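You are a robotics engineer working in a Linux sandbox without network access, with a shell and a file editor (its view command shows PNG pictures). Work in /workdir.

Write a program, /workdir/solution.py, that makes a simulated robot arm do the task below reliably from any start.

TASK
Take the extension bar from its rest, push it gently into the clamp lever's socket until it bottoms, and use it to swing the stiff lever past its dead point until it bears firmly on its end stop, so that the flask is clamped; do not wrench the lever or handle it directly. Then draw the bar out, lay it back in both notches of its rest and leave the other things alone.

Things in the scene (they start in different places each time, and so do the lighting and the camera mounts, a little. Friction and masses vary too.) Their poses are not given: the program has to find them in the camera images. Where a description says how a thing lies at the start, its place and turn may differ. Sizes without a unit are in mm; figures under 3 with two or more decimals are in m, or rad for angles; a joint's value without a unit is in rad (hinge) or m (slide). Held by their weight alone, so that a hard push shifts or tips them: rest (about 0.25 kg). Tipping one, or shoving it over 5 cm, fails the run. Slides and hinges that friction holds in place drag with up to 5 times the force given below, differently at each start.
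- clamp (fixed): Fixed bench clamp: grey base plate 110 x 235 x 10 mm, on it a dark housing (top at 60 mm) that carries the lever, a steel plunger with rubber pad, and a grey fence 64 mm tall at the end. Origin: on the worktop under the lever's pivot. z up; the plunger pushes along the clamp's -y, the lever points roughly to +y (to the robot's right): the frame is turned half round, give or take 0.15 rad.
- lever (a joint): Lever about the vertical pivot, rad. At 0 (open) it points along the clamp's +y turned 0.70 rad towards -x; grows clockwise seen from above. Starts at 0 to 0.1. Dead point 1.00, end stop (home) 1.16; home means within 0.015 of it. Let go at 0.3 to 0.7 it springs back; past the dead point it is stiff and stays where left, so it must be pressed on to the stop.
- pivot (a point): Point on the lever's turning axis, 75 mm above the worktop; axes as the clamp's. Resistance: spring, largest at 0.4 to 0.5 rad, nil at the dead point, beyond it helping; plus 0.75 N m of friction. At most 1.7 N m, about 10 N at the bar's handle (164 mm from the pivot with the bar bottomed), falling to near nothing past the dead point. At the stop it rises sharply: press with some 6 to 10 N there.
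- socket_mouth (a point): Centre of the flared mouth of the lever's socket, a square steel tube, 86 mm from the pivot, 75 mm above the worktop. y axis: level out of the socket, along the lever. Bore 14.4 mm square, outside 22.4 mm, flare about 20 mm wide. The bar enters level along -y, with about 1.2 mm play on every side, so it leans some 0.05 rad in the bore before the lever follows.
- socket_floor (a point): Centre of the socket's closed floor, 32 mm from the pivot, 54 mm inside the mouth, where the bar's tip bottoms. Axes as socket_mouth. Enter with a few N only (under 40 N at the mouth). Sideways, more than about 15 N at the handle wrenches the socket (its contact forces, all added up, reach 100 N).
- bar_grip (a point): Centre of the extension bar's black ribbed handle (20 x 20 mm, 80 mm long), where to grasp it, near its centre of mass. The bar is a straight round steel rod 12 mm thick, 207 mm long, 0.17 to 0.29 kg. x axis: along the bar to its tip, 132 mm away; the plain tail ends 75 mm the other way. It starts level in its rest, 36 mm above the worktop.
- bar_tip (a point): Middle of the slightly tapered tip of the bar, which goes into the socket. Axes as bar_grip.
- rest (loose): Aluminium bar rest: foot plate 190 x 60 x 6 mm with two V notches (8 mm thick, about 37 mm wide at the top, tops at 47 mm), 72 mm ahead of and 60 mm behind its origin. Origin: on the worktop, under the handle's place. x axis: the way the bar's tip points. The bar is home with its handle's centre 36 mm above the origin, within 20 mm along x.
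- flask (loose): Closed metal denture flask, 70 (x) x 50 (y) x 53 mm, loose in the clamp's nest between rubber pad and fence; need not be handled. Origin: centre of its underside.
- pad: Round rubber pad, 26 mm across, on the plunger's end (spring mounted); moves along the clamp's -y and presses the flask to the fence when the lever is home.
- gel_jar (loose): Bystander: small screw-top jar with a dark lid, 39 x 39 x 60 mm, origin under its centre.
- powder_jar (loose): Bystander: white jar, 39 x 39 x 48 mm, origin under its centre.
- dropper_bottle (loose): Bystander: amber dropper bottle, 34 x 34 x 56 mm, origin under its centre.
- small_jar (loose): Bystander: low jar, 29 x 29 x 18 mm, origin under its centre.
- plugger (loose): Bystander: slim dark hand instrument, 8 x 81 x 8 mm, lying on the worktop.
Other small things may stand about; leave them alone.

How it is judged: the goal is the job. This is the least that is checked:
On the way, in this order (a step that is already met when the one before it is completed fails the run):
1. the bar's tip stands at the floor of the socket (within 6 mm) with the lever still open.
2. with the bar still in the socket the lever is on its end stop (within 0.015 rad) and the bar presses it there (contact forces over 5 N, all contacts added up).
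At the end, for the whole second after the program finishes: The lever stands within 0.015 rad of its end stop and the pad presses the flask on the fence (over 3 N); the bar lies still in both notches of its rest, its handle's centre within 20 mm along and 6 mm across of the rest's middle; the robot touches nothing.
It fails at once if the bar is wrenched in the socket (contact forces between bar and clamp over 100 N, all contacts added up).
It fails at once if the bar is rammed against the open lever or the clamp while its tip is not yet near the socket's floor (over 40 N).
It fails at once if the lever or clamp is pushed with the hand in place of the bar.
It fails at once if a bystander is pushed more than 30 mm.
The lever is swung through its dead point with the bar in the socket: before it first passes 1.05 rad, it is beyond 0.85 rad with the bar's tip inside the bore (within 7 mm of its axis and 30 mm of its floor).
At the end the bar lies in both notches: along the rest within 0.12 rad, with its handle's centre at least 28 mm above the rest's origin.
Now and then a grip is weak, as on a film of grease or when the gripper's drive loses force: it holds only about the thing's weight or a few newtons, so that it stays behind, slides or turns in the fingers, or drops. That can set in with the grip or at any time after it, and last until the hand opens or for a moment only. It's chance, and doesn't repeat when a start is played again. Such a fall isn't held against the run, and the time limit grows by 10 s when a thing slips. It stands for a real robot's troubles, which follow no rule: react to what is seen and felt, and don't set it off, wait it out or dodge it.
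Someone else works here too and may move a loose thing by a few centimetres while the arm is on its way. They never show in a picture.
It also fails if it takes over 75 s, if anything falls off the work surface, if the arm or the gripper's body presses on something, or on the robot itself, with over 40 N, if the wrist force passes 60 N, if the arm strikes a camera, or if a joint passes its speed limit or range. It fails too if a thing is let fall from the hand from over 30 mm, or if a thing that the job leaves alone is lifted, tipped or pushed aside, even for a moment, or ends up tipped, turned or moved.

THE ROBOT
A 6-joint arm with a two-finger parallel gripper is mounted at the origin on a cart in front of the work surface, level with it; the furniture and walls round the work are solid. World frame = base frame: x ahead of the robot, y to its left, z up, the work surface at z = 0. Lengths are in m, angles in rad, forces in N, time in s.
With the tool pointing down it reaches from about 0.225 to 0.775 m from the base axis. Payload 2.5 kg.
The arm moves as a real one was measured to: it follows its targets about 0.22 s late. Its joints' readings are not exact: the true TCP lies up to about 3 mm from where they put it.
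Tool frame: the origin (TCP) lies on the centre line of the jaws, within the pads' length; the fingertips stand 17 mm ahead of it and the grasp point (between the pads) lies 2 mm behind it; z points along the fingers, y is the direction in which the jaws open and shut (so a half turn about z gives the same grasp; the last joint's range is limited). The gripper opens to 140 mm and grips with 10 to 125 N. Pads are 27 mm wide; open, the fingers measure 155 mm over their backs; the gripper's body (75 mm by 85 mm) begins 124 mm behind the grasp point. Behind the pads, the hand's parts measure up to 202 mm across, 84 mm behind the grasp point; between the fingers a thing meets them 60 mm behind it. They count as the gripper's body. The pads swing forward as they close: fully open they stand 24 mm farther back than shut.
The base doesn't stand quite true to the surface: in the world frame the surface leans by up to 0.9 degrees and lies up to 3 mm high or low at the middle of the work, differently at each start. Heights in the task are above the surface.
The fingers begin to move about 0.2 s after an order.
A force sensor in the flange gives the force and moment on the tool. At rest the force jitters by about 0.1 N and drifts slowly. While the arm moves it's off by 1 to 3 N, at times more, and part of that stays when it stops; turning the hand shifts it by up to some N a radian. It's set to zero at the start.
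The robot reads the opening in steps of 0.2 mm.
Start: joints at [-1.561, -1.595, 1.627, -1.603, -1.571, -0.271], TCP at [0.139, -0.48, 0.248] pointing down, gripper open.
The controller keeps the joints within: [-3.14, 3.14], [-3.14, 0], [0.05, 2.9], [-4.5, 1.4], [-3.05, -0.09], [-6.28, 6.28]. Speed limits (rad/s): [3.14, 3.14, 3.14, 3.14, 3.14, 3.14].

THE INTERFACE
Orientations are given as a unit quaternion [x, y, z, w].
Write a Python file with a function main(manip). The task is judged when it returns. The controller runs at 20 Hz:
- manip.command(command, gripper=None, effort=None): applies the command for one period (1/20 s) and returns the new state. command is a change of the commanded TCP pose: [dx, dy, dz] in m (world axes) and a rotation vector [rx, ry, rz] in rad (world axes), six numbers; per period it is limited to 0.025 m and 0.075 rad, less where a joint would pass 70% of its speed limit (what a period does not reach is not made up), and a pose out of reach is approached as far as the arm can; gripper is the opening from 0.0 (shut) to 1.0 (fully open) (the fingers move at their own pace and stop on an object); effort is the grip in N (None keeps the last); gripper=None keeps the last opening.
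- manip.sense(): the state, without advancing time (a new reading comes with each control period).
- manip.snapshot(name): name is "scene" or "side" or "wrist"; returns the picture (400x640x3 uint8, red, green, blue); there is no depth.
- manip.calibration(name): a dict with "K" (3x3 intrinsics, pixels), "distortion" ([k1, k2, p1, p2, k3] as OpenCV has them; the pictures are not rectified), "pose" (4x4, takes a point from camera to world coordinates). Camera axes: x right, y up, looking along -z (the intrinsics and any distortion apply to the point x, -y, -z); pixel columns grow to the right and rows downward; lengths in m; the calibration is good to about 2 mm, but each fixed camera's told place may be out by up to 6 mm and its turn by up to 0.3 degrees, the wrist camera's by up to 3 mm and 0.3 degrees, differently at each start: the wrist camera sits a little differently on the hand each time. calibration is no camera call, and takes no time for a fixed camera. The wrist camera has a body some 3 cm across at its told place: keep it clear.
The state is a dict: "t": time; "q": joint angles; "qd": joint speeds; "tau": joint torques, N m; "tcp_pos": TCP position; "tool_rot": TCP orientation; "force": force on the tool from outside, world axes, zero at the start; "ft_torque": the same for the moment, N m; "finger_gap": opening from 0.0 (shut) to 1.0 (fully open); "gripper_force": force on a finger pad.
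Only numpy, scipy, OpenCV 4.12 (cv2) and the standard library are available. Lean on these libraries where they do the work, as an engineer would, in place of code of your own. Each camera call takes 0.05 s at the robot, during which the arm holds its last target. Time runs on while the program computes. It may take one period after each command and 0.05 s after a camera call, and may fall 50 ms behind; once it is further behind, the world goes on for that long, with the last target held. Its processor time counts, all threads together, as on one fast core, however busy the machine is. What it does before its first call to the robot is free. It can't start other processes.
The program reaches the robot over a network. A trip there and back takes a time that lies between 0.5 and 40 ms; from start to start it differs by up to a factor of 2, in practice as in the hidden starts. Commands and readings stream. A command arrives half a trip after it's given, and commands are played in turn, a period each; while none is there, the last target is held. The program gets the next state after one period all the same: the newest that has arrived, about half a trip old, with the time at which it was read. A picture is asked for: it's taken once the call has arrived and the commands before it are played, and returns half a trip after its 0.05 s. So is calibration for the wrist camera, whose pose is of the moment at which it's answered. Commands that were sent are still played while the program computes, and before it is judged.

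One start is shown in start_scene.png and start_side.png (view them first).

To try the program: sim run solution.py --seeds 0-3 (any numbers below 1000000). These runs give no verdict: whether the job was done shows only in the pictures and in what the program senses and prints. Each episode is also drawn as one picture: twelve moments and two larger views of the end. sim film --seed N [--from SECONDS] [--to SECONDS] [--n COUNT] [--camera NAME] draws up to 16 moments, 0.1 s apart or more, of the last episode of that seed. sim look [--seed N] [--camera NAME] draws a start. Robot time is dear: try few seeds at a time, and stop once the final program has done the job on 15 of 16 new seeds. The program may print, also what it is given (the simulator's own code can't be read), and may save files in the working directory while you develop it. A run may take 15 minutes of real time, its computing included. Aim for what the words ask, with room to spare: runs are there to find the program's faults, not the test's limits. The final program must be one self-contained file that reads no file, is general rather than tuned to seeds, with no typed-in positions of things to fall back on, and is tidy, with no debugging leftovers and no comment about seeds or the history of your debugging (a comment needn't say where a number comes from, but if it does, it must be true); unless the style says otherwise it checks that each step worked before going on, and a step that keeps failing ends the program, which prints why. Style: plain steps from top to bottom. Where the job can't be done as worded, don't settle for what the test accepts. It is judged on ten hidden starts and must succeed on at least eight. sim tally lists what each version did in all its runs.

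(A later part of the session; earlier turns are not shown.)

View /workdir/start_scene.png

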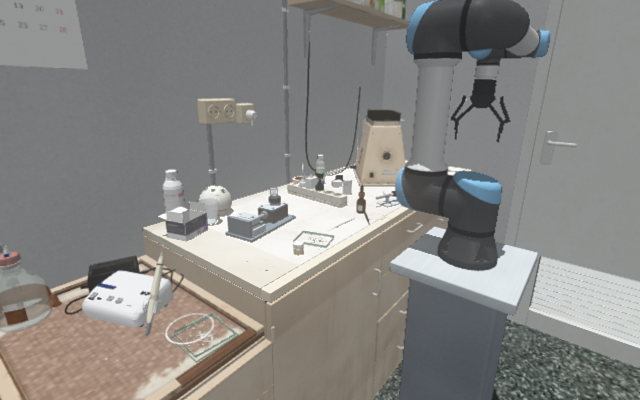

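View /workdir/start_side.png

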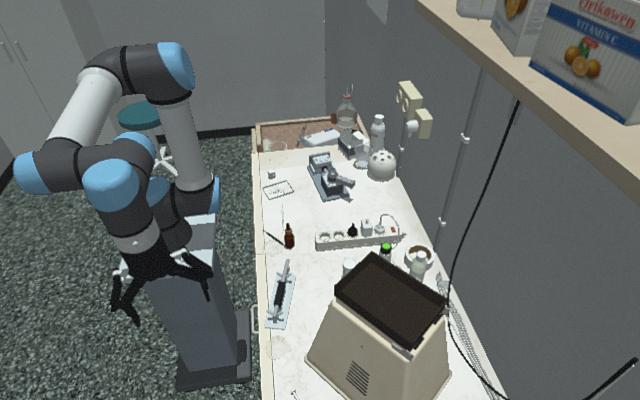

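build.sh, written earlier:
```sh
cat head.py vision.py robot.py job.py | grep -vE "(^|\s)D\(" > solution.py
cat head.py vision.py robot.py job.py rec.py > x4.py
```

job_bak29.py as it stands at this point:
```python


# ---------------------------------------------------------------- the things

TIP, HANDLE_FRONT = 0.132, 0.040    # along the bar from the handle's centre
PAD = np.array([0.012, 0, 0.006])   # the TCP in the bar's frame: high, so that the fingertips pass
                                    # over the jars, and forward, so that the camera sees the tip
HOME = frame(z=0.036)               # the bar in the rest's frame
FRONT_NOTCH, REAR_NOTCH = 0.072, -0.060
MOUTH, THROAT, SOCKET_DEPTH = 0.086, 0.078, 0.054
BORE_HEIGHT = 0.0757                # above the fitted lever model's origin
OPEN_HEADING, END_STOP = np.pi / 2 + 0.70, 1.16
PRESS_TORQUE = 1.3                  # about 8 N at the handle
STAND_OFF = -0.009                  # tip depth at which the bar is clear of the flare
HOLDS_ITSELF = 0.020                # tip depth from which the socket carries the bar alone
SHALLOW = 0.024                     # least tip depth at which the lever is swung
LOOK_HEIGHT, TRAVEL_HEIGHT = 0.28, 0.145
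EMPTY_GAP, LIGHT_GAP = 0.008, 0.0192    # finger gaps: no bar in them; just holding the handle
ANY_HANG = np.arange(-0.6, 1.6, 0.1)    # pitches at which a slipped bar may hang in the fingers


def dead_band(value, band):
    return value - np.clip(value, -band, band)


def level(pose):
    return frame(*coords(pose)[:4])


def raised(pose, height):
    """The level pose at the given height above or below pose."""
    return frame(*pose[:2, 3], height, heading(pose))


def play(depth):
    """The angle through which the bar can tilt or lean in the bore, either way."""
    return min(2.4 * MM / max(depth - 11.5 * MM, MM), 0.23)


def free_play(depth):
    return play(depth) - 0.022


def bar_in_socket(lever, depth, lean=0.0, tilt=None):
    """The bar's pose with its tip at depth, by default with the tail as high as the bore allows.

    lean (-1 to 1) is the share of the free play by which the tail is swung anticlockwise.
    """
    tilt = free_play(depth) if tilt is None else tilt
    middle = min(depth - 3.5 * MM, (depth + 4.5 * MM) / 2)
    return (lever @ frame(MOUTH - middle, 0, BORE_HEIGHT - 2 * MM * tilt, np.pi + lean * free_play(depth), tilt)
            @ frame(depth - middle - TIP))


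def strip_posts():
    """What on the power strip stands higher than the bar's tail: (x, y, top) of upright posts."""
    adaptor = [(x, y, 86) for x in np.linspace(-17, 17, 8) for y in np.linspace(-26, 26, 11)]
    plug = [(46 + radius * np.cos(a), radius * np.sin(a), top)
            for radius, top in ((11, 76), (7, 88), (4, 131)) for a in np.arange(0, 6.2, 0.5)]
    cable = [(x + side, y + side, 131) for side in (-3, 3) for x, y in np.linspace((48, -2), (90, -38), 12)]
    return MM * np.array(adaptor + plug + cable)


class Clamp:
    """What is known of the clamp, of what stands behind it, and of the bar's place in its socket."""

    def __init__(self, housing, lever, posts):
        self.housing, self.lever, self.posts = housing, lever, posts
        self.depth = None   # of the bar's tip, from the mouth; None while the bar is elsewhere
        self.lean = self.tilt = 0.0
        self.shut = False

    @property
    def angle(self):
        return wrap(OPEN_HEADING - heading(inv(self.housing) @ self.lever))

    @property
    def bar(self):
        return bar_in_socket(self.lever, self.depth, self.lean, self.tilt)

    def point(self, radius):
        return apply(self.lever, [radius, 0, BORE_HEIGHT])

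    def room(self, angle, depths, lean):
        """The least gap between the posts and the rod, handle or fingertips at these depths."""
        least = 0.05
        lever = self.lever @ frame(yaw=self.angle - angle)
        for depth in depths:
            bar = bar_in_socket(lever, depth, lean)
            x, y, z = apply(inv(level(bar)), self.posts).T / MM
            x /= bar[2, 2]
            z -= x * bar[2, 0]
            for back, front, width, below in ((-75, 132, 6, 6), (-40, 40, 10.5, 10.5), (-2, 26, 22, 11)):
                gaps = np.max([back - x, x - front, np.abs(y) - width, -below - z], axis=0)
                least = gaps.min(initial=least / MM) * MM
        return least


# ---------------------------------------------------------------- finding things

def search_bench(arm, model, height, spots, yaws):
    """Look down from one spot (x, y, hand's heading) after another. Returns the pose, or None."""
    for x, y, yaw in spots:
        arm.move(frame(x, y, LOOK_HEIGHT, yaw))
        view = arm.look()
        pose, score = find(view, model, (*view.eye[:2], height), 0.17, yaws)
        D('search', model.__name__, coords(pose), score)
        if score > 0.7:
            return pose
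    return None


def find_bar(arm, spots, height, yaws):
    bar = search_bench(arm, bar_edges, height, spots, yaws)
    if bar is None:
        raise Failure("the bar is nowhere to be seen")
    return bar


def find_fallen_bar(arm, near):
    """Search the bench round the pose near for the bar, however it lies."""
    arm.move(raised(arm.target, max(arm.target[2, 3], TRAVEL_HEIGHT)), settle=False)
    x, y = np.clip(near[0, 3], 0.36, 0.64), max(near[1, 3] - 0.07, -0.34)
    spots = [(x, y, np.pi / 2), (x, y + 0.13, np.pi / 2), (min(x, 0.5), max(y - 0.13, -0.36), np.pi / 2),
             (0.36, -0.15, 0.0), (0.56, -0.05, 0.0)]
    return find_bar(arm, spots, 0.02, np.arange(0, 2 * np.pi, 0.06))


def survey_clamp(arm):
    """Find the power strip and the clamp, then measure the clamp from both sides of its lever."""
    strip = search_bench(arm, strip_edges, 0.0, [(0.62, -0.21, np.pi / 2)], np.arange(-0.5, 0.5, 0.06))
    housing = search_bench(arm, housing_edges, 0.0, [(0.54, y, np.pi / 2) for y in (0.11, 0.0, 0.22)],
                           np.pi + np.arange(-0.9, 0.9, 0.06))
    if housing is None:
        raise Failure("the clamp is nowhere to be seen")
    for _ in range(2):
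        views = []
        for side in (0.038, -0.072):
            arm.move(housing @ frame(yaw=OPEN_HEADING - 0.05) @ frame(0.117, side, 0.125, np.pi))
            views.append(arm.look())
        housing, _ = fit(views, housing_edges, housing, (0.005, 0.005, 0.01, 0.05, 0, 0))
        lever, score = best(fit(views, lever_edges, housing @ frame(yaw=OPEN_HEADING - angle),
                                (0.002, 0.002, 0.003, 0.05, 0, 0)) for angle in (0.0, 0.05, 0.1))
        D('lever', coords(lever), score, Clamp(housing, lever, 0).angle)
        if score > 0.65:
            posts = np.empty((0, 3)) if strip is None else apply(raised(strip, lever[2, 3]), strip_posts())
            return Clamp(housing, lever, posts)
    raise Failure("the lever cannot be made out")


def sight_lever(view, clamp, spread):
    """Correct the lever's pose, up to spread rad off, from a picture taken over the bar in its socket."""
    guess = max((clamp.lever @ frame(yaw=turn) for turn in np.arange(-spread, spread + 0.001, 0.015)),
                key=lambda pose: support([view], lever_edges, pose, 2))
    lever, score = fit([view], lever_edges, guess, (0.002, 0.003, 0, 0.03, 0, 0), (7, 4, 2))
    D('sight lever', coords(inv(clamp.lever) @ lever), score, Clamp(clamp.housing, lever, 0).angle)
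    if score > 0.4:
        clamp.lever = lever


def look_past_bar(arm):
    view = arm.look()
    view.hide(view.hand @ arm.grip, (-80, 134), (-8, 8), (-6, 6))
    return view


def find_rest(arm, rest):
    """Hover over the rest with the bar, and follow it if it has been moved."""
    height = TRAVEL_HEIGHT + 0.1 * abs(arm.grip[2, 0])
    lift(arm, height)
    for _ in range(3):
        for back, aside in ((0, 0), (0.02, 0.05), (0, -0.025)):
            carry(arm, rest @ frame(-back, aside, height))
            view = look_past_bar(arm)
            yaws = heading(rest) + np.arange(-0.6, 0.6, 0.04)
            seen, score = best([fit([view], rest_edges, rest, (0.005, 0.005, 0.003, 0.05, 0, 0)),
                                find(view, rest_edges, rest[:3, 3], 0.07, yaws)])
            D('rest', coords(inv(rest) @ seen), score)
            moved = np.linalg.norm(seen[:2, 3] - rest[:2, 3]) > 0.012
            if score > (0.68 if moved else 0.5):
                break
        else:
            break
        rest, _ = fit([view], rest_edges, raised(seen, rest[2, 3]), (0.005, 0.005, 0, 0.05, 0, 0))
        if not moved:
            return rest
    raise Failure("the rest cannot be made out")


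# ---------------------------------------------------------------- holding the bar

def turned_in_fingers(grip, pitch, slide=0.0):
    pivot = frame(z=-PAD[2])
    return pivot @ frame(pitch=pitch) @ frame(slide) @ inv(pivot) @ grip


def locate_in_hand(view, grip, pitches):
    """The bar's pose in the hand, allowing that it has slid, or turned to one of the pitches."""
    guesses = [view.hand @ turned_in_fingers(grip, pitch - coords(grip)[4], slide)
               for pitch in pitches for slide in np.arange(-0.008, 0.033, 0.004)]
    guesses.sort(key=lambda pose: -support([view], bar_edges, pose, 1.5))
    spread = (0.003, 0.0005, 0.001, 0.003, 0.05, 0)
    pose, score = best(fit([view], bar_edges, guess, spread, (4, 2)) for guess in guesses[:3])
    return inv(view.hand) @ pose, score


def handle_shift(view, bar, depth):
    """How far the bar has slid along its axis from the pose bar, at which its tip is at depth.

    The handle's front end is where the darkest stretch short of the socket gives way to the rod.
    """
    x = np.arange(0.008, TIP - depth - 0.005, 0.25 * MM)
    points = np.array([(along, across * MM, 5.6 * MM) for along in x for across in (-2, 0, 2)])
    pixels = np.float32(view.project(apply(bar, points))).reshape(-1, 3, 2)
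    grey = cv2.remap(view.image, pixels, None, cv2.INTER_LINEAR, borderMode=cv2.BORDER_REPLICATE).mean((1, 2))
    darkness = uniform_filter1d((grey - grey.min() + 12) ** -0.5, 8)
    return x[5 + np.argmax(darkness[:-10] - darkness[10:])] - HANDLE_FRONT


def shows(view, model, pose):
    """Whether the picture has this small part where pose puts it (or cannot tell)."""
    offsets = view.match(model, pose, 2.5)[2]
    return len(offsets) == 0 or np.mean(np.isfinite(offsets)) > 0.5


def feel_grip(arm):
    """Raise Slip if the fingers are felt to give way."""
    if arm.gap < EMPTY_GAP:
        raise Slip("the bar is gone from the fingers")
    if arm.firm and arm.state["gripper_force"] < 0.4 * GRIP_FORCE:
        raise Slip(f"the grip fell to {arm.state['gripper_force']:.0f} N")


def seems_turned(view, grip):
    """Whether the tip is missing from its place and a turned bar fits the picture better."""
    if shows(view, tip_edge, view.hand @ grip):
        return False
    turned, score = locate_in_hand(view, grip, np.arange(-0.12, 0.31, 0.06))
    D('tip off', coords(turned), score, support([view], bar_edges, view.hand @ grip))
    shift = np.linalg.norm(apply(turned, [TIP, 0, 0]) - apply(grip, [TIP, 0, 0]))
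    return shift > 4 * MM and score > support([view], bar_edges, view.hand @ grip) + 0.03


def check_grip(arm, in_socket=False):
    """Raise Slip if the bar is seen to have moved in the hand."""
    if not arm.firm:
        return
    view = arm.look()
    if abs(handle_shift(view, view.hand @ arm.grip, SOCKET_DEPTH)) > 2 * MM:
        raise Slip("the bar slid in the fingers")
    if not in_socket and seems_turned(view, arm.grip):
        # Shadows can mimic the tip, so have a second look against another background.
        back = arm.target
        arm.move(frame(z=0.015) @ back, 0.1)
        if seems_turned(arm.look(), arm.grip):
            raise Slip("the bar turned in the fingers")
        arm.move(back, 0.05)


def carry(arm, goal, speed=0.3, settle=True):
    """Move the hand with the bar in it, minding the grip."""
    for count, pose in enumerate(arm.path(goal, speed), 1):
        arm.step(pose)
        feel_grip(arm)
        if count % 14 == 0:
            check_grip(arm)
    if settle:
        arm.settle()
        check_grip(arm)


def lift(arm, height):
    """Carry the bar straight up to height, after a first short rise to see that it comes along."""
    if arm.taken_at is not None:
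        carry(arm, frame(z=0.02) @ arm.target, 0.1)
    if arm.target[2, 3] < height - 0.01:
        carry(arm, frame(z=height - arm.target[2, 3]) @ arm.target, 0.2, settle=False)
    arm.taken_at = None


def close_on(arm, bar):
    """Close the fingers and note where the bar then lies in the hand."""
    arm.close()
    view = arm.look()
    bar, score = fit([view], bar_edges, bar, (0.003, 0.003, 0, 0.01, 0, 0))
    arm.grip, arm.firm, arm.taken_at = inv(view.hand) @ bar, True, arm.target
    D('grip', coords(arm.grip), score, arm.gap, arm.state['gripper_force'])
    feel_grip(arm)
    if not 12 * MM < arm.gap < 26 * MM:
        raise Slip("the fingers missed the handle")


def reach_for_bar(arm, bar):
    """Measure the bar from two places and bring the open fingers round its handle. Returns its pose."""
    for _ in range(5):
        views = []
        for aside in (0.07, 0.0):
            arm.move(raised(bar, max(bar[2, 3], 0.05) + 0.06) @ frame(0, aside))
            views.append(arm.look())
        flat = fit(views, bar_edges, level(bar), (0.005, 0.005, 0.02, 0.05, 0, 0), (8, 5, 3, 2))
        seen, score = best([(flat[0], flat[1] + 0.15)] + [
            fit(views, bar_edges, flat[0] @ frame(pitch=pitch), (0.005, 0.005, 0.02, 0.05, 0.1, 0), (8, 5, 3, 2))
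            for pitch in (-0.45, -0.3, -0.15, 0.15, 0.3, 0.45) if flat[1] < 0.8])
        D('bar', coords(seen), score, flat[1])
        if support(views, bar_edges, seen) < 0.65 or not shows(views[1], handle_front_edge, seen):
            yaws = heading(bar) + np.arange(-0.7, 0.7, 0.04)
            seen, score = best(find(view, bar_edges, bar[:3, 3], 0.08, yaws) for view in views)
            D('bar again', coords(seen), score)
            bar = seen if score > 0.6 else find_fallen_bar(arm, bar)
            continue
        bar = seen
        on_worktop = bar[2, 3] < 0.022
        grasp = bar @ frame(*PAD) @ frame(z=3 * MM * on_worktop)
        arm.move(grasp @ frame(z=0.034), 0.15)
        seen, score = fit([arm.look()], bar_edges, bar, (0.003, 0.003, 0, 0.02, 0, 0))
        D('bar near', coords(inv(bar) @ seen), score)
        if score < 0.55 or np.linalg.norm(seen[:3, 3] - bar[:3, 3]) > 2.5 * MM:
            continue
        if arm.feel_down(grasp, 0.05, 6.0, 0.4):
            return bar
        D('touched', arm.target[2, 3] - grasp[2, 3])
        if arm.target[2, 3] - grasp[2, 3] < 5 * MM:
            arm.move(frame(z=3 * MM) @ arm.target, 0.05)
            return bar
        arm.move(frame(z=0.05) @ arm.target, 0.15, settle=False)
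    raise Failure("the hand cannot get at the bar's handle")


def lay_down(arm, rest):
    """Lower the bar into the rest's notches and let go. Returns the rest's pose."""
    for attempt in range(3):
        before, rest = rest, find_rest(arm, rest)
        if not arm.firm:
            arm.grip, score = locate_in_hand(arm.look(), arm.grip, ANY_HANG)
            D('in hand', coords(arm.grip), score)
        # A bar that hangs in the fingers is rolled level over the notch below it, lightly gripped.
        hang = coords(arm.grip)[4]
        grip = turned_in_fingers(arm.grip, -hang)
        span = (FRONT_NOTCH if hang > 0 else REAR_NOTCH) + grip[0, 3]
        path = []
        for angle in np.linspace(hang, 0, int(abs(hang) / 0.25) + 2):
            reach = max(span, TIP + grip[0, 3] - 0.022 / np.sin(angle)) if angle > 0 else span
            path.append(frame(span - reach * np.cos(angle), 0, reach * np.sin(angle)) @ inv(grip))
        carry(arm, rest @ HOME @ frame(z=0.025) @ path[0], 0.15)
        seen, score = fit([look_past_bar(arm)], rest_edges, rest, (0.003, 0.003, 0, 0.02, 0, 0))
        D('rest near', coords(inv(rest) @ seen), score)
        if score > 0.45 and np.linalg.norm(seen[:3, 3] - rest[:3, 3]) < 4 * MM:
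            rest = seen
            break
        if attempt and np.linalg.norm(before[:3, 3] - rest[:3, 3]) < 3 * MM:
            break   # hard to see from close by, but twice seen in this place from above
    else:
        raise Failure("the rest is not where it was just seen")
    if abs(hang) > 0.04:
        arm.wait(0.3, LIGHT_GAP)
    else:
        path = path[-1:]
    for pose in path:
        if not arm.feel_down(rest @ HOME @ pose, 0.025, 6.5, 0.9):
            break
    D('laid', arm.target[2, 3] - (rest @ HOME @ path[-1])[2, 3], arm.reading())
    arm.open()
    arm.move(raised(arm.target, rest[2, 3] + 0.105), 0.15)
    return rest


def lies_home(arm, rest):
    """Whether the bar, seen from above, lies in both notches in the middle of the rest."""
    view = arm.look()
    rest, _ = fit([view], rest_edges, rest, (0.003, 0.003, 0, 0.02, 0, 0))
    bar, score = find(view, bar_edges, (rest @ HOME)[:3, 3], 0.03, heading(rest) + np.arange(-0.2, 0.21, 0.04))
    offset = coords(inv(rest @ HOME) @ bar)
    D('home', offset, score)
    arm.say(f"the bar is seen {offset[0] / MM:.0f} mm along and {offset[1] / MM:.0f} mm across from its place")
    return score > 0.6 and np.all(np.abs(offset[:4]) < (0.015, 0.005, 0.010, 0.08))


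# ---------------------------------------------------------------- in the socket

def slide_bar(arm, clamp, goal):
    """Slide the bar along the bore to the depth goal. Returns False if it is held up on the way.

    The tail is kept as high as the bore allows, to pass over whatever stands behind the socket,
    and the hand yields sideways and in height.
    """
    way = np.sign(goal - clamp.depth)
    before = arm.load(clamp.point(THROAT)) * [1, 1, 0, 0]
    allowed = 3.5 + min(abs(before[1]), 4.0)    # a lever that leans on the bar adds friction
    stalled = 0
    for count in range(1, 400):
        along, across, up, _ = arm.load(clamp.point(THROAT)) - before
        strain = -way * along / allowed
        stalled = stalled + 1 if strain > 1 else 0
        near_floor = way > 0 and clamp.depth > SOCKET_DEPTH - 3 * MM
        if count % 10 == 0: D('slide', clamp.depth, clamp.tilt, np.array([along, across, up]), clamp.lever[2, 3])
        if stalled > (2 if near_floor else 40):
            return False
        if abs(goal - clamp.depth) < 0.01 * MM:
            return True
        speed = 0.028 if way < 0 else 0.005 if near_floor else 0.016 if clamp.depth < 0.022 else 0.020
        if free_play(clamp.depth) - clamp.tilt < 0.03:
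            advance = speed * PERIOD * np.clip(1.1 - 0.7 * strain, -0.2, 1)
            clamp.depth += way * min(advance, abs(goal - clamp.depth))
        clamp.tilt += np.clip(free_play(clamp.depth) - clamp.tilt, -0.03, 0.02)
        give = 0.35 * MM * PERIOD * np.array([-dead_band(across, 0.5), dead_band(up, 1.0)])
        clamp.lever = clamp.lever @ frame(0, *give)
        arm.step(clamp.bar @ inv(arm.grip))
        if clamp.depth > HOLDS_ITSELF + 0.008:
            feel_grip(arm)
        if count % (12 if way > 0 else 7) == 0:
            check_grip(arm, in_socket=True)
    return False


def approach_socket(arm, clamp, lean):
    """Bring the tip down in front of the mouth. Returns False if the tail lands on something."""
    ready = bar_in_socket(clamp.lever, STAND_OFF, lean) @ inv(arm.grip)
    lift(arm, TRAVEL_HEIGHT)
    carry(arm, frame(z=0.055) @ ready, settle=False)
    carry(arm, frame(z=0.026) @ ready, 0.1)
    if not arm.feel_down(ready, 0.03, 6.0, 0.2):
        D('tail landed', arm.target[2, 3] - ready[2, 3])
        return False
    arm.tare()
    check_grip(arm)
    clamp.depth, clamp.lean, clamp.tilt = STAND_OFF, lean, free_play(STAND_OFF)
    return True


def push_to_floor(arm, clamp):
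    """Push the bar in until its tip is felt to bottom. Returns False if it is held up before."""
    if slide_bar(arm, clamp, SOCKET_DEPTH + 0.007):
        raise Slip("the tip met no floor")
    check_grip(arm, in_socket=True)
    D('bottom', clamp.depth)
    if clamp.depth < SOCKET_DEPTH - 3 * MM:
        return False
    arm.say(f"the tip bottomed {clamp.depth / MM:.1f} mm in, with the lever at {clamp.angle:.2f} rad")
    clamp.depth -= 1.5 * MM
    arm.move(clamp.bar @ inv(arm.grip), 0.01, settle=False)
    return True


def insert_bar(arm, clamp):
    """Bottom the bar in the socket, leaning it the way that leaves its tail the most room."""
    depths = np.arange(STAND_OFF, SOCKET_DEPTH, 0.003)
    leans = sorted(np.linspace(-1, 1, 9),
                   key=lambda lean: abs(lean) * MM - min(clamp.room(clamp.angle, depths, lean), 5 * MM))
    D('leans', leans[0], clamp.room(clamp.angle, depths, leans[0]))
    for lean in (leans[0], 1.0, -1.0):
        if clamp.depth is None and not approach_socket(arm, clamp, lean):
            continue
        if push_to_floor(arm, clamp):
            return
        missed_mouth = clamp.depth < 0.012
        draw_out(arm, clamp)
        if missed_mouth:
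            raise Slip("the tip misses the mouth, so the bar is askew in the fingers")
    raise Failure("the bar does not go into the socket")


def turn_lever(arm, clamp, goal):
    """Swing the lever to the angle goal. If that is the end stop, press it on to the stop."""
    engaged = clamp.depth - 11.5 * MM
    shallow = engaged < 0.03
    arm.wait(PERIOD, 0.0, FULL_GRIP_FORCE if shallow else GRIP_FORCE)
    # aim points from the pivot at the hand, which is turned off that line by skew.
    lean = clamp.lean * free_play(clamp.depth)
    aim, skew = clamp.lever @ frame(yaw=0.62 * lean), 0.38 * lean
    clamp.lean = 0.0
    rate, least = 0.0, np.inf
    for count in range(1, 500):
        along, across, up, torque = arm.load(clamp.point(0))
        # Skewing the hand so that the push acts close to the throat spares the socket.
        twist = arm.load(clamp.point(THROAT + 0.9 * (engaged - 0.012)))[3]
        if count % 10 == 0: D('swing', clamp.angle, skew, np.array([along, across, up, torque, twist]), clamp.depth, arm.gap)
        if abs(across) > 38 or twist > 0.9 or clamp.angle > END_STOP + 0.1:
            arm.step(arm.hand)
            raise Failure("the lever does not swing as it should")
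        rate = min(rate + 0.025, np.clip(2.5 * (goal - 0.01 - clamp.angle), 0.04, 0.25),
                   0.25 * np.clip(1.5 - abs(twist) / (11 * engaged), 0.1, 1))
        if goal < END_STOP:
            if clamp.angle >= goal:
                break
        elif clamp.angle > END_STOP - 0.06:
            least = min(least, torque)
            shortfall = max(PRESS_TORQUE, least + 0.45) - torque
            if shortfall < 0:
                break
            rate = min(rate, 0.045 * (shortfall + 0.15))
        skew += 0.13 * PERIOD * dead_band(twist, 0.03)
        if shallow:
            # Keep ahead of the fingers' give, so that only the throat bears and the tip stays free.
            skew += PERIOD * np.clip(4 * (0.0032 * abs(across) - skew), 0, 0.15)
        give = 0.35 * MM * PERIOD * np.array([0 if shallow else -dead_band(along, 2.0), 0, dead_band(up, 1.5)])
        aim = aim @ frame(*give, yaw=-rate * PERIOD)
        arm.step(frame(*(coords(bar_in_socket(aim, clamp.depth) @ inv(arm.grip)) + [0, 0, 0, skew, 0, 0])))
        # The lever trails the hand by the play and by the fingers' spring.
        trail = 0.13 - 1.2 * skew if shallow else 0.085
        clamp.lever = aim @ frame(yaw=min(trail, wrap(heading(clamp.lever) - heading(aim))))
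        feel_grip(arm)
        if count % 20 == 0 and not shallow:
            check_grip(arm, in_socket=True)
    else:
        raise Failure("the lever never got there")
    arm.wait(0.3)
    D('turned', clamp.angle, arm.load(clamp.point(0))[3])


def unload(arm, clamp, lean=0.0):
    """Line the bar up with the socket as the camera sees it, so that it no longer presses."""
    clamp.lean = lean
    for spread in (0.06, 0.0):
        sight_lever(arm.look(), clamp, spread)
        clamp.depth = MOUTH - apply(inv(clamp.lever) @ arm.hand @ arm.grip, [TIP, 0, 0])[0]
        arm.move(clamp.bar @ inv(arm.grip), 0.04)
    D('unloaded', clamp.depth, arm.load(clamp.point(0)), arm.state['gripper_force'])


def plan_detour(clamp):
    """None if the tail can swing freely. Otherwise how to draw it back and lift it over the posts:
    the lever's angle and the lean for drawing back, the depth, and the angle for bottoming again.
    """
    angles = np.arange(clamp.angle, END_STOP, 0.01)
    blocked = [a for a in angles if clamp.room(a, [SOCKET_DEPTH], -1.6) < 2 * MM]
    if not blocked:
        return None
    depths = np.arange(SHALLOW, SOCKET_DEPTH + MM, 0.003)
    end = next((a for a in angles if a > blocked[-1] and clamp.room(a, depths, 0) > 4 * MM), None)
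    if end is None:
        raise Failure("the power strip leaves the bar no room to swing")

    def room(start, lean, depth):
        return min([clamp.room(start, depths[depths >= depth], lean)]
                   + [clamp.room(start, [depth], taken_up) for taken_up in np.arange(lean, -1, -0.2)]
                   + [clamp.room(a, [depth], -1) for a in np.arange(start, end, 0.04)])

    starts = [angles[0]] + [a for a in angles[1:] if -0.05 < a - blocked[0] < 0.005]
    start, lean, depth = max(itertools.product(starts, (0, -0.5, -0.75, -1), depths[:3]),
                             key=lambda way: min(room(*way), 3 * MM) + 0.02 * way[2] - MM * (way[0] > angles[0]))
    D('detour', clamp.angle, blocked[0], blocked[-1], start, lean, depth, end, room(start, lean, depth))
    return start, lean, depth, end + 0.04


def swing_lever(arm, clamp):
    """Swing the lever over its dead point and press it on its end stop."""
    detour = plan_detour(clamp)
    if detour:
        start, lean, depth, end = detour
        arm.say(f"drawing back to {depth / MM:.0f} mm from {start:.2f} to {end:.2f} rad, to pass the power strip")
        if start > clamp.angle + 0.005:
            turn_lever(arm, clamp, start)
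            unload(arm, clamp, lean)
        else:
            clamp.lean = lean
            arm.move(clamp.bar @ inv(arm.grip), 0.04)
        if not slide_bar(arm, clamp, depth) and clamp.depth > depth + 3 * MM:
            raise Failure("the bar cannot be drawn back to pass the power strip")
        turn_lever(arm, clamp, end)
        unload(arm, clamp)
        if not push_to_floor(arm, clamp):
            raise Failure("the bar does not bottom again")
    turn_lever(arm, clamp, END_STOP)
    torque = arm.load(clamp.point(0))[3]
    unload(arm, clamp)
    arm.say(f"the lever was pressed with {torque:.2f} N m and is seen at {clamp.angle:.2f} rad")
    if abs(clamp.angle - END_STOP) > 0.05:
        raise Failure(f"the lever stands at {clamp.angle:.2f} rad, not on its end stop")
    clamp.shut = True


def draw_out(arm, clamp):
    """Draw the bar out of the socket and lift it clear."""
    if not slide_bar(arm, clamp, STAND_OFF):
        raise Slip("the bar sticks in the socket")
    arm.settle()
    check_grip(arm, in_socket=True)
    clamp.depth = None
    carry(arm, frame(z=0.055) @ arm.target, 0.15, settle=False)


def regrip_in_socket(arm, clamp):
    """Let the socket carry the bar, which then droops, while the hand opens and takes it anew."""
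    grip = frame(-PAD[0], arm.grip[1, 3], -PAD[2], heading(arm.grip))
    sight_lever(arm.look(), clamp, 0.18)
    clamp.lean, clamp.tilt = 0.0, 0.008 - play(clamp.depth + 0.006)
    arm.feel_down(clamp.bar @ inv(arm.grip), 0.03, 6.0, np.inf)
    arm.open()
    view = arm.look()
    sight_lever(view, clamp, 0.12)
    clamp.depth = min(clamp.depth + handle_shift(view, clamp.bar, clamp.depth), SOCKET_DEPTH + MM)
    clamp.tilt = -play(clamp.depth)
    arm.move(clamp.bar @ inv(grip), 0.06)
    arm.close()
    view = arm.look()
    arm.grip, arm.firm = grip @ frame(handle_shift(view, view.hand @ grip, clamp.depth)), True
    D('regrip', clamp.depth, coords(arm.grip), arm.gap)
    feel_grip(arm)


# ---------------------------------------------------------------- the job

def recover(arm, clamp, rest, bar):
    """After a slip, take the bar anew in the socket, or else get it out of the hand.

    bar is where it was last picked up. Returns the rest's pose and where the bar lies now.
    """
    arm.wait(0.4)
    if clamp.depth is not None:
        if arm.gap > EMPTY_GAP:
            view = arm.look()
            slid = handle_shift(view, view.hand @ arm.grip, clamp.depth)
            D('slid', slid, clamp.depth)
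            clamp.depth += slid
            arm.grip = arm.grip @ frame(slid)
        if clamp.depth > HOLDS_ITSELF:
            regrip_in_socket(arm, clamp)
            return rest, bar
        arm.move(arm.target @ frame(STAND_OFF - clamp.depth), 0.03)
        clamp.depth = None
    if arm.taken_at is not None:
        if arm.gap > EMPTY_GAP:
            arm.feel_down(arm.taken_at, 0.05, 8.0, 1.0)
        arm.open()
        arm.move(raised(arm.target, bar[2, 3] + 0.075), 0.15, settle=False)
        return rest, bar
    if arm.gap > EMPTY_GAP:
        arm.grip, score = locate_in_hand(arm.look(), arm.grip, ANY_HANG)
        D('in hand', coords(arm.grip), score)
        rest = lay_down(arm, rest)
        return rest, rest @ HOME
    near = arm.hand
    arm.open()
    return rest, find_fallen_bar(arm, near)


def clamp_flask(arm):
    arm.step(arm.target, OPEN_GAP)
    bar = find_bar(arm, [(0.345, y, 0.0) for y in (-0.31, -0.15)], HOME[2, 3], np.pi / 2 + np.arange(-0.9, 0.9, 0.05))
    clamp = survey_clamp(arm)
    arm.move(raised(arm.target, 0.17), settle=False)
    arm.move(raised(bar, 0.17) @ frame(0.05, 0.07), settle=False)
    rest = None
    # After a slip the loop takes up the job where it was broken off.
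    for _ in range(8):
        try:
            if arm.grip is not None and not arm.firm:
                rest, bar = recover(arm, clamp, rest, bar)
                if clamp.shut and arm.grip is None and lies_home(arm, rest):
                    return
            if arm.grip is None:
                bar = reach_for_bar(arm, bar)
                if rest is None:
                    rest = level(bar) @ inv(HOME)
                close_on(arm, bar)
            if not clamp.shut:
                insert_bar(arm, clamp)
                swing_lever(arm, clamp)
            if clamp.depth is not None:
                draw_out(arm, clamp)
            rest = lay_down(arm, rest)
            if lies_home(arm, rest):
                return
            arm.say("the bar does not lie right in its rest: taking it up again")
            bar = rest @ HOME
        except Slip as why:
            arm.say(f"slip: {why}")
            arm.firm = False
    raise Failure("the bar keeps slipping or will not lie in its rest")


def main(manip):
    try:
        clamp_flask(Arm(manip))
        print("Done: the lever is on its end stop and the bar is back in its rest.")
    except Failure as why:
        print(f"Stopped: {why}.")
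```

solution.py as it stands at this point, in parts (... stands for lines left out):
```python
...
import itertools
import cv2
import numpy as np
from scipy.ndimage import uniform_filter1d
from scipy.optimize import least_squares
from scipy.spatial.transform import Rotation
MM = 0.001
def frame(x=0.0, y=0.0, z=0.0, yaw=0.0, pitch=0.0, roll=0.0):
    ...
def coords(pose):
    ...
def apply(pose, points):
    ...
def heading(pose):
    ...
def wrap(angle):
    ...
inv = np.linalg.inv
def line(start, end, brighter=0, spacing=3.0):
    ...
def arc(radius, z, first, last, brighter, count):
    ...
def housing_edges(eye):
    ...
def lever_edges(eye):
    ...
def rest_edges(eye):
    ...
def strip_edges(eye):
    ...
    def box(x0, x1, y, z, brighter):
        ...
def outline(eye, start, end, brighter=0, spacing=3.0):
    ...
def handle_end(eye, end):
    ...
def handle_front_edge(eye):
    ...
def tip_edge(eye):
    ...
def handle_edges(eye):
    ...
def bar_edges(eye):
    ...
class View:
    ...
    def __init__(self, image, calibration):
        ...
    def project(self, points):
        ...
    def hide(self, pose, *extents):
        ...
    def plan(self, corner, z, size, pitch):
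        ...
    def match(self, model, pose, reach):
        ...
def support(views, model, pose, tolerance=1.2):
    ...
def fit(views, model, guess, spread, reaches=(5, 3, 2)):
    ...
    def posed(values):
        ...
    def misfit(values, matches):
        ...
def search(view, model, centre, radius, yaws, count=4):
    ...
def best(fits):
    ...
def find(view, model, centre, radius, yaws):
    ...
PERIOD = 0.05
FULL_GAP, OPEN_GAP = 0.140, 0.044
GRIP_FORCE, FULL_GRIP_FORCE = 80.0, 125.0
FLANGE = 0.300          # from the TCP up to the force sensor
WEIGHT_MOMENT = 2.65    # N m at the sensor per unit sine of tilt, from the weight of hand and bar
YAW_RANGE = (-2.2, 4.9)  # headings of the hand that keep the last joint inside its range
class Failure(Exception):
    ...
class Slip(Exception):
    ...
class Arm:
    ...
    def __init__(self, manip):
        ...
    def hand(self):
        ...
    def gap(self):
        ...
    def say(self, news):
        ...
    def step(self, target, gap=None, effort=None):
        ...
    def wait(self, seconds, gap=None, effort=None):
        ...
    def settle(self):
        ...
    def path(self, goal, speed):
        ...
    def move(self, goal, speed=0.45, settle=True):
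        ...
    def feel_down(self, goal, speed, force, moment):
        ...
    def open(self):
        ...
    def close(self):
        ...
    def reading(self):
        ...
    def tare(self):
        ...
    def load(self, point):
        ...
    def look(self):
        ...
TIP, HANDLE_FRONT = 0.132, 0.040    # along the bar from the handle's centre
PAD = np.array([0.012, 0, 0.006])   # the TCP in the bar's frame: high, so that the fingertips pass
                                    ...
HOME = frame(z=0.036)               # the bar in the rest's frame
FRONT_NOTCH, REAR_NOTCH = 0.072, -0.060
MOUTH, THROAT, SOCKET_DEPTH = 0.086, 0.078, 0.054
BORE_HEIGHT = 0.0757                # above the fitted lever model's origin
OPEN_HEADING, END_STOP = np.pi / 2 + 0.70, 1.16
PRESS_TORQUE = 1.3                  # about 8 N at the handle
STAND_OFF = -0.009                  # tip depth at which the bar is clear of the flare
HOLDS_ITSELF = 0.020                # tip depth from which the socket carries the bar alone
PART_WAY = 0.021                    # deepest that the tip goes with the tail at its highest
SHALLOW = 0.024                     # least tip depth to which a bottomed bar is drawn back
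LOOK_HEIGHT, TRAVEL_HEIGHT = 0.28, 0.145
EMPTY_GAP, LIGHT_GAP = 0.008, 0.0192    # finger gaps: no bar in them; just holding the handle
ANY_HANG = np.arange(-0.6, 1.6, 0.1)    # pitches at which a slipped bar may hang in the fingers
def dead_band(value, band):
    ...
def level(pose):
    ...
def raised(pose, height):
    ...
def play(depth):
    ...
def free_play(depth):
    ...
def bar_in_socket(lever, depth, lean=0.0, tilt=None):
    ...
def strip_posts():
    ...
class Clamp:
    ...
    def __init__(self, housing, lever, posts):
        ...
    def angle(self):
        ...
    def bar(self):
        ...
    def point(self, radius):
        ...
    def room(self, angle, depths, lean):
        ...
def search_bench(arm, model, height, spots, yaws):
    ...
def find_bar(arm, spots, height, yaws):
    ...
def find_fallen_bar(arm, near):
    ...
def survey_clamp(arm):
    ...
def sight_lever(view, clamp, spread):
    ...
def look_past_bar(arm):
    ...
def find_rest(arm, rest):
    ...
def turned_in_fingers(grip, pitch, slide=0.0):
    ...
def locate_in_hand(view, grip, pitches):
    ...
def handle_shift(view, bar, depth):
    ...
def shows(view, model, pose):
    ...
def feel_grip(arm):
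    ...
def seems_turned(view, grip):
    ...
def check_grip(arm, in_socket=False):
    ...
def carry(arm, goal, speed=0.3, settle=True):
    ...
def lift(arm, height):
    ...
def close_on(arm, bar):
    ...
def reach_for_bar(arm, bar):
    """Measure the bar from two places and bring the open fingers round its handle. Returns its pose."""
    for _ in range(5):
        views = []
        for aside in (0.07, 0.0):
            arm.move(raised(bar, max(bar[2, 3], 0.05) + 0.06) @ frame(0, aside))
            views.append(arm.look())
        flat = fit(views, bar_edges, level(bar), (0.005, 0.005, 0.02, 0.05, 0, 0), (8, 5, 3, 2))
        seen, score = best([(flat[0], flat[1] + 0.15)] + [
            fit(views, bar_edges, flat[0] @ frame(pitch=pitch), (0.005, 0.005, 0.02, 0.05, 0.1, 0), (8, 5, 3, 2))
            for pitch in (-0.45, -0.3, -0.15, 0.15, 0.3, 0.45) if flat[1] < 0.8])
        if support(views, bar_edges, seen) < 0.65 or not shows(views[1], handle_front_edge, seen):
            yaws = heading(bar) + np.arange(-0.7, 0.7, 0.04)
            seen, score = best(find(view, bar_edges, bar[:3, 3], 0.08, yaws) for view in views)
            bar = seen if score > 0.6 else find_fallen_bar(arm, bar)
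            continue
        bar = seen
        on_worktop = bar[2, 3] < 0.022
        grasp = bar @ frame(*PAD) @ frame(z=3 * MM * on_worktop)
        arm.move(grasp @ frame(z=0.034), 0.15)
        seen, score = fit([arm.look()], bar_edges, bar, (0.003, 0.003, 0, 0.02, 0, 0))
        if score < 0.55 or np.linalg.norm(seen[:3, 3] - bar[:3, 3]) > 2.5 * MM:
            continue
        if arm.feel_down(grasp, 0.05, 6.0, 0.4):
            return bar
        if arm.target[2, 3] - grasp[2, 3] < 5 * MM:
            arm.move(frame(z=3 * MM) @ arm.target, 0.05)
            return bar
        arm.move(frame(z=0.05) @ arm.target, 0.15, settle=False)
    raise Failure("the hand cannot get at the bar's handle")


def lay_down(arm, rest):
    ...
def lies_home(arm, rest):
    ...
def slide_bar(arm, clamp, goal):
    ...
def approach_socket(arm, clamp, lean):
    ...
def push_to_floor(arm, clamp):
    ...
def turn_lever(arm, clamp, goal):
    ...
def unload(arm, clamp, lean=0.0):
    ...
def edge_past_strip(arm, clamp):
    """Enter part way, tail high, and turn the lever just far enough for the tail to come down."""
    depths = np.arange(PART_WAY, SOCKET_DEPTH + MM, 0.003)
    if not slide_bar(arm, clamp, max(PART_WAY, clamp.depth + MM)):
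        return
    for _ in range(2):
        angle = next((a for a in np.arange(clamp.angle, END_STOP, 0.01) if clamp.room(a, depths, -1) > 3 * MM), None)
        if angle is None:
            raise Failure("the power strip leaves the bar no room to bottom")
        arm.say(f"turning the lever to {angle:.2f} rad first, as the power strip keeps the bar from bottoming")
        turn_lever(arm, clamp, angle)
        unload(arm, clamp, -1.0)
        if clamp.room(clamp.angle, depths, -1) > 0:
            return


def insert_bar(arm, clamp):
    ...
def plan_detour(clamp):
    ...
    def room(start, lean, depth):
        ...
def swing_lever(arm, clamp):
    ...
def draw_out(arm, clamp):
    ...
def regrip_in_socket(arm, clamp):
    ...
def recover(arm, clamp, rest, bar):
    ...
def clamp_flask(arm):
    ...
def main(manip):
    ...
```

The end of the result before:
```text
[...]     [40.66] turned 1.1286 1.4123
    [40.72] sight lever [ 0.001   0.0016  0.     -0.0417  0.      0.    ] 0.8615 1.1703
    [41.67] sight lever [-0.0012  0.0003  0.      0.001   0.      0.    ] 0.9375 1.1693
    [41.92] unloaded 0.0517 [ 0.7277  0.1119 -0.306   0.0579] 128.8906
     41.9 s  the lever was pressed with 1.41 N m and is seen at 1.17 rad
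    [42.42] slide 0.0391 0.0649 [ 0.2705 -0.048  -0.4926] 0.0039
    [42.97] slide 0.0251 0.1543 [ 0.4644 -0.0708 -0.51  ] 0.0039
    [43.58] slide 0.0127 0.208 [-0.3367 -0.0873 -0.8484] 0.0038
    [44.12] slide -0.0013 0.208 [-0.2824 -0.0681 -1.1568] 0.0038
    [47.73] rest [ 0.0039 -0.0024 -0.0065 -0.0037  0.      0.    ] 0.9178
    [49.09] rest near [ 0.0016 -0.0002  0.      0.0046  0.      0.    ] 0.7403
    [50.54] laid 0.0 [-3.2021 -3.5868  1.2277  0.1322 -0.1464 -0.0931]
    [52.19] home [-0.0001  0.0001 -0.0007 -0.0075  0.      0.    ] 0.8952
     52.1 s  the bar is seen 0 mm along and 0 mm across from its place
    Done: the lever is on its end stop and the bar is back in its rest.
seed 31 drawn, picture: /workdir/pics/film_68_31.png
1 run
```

```bash
cd /workdir; cat > ed.py <<'E'
s=open('job.py').read()
def rep(a,b):
    global s
    assert s.count(a)==1,(s.count(a),a)
    s=s.replace(a,b)
rep("if clamp.room(a, depths, -1) > 3 * MM), None)","if clamp.room(a, depths, -1) > 0), None)")
rep("        seen, score = best([(flat[0]","        seen, _ = best([(flat[0]")
rep("D('bar', coords(seen), score, flat[1])","D('bar', coords(seen), _, flat[1])")
open('job.py','w').write(s)
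E
python3 ed.py && sh build.sh && awk 'length>120' solution.py; python3 -m pyflakes solution.py; grep -n "D(" solution.py; sim run solution.py --seeds 40-43 2>&1 | cut -c1-170
```

```text
seed 40: ran (49.2 s, 0.85 s of it while the program computed)
  peaks (forces smoothed over 0.04 s; joint_speed as a share of its limit): {'wrist_N': 18.54, 'joint_speed': 0.35}
  printed:
     27.9 s  the tip bottomed 55.1 mm in, with the lever at 0.05 rad
     37.1 s  the lever was pressed with 1.50 N m and is seen at 1.16 rad
     47.8 s  the bar is seen 0 mm along and 1 mm across from its place
    Done: the lever is on its end stop and the bar is back in its rest.
seed 41: ran (54.84 s, 0.95 s of it while the program computed)
  peaks (forces smoothed over 0.04 s; joint_speed as a share of its limit): {'wrist_N': 19.35, 'joint_speed': 0.35}
  printed:
     16.4 s  slip: the grip fell to 27 N
     34.6 s  the tip bottomed 55.2 mm in, with the lever at 0.02 rad
     43.0 s  the lever was pressed with 1.49 N m and is seen at 1.13 rad
     53.4 s  the bar is seen 0 mm along and 1 mm across from its place
    Done: the lever is on its end stop and the bar is back in its rest.
seed 42: ran (63.38 s, 1.1 s of it while the program computed)
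  peaks (forces smoothed over 0.04 s; joint_speed as a share of its limit): {'wrist_N': 17.57, 'joint_speed': 0.34}
  printed:
     16.8 s  slip: the grip fell to 23 N
     23.5 s  slip: the grip fell to 7 N
     42.6 s  the tip bottomed 55.3 mm in, with the lever at 0.06 rad
     51.1 s  the lever was pressed with 1.48 N m and is seen at 1.17 rad
     62.0 s  the bar is seen 1 mm along and 1 mm across from its place
    Done: the lever is on its end stop and the bar is back in its rest.
seed 43: ran (30.88 s, 0.88 s of it while the program computed)
  peaks (forces smoothed over 0.04 s; joint_speed as a share of its limit): {'wrist_N': 21.4, 'joint_speed': 0.44}
  printed:
     26.6 s  the tip bottomed 55.1 mm in, with the lever at 0.03 rad
     27.0 s  drawing back to 27 mm from 0.03 to 0.48 rad, to pass the power strip
    Stopped: the lever does not swing as it should.
seed 40 drawn, picture: /workdir/pics/film_72_40.png
seed 41 drawn, picture: /workdir/pics/film_72_41.png
seed 42 drawn, picture: /workdir/pics/film_72_42.png
seed 43 drawn, picture: /workdir/pics/film_72_43.png
4 run
```

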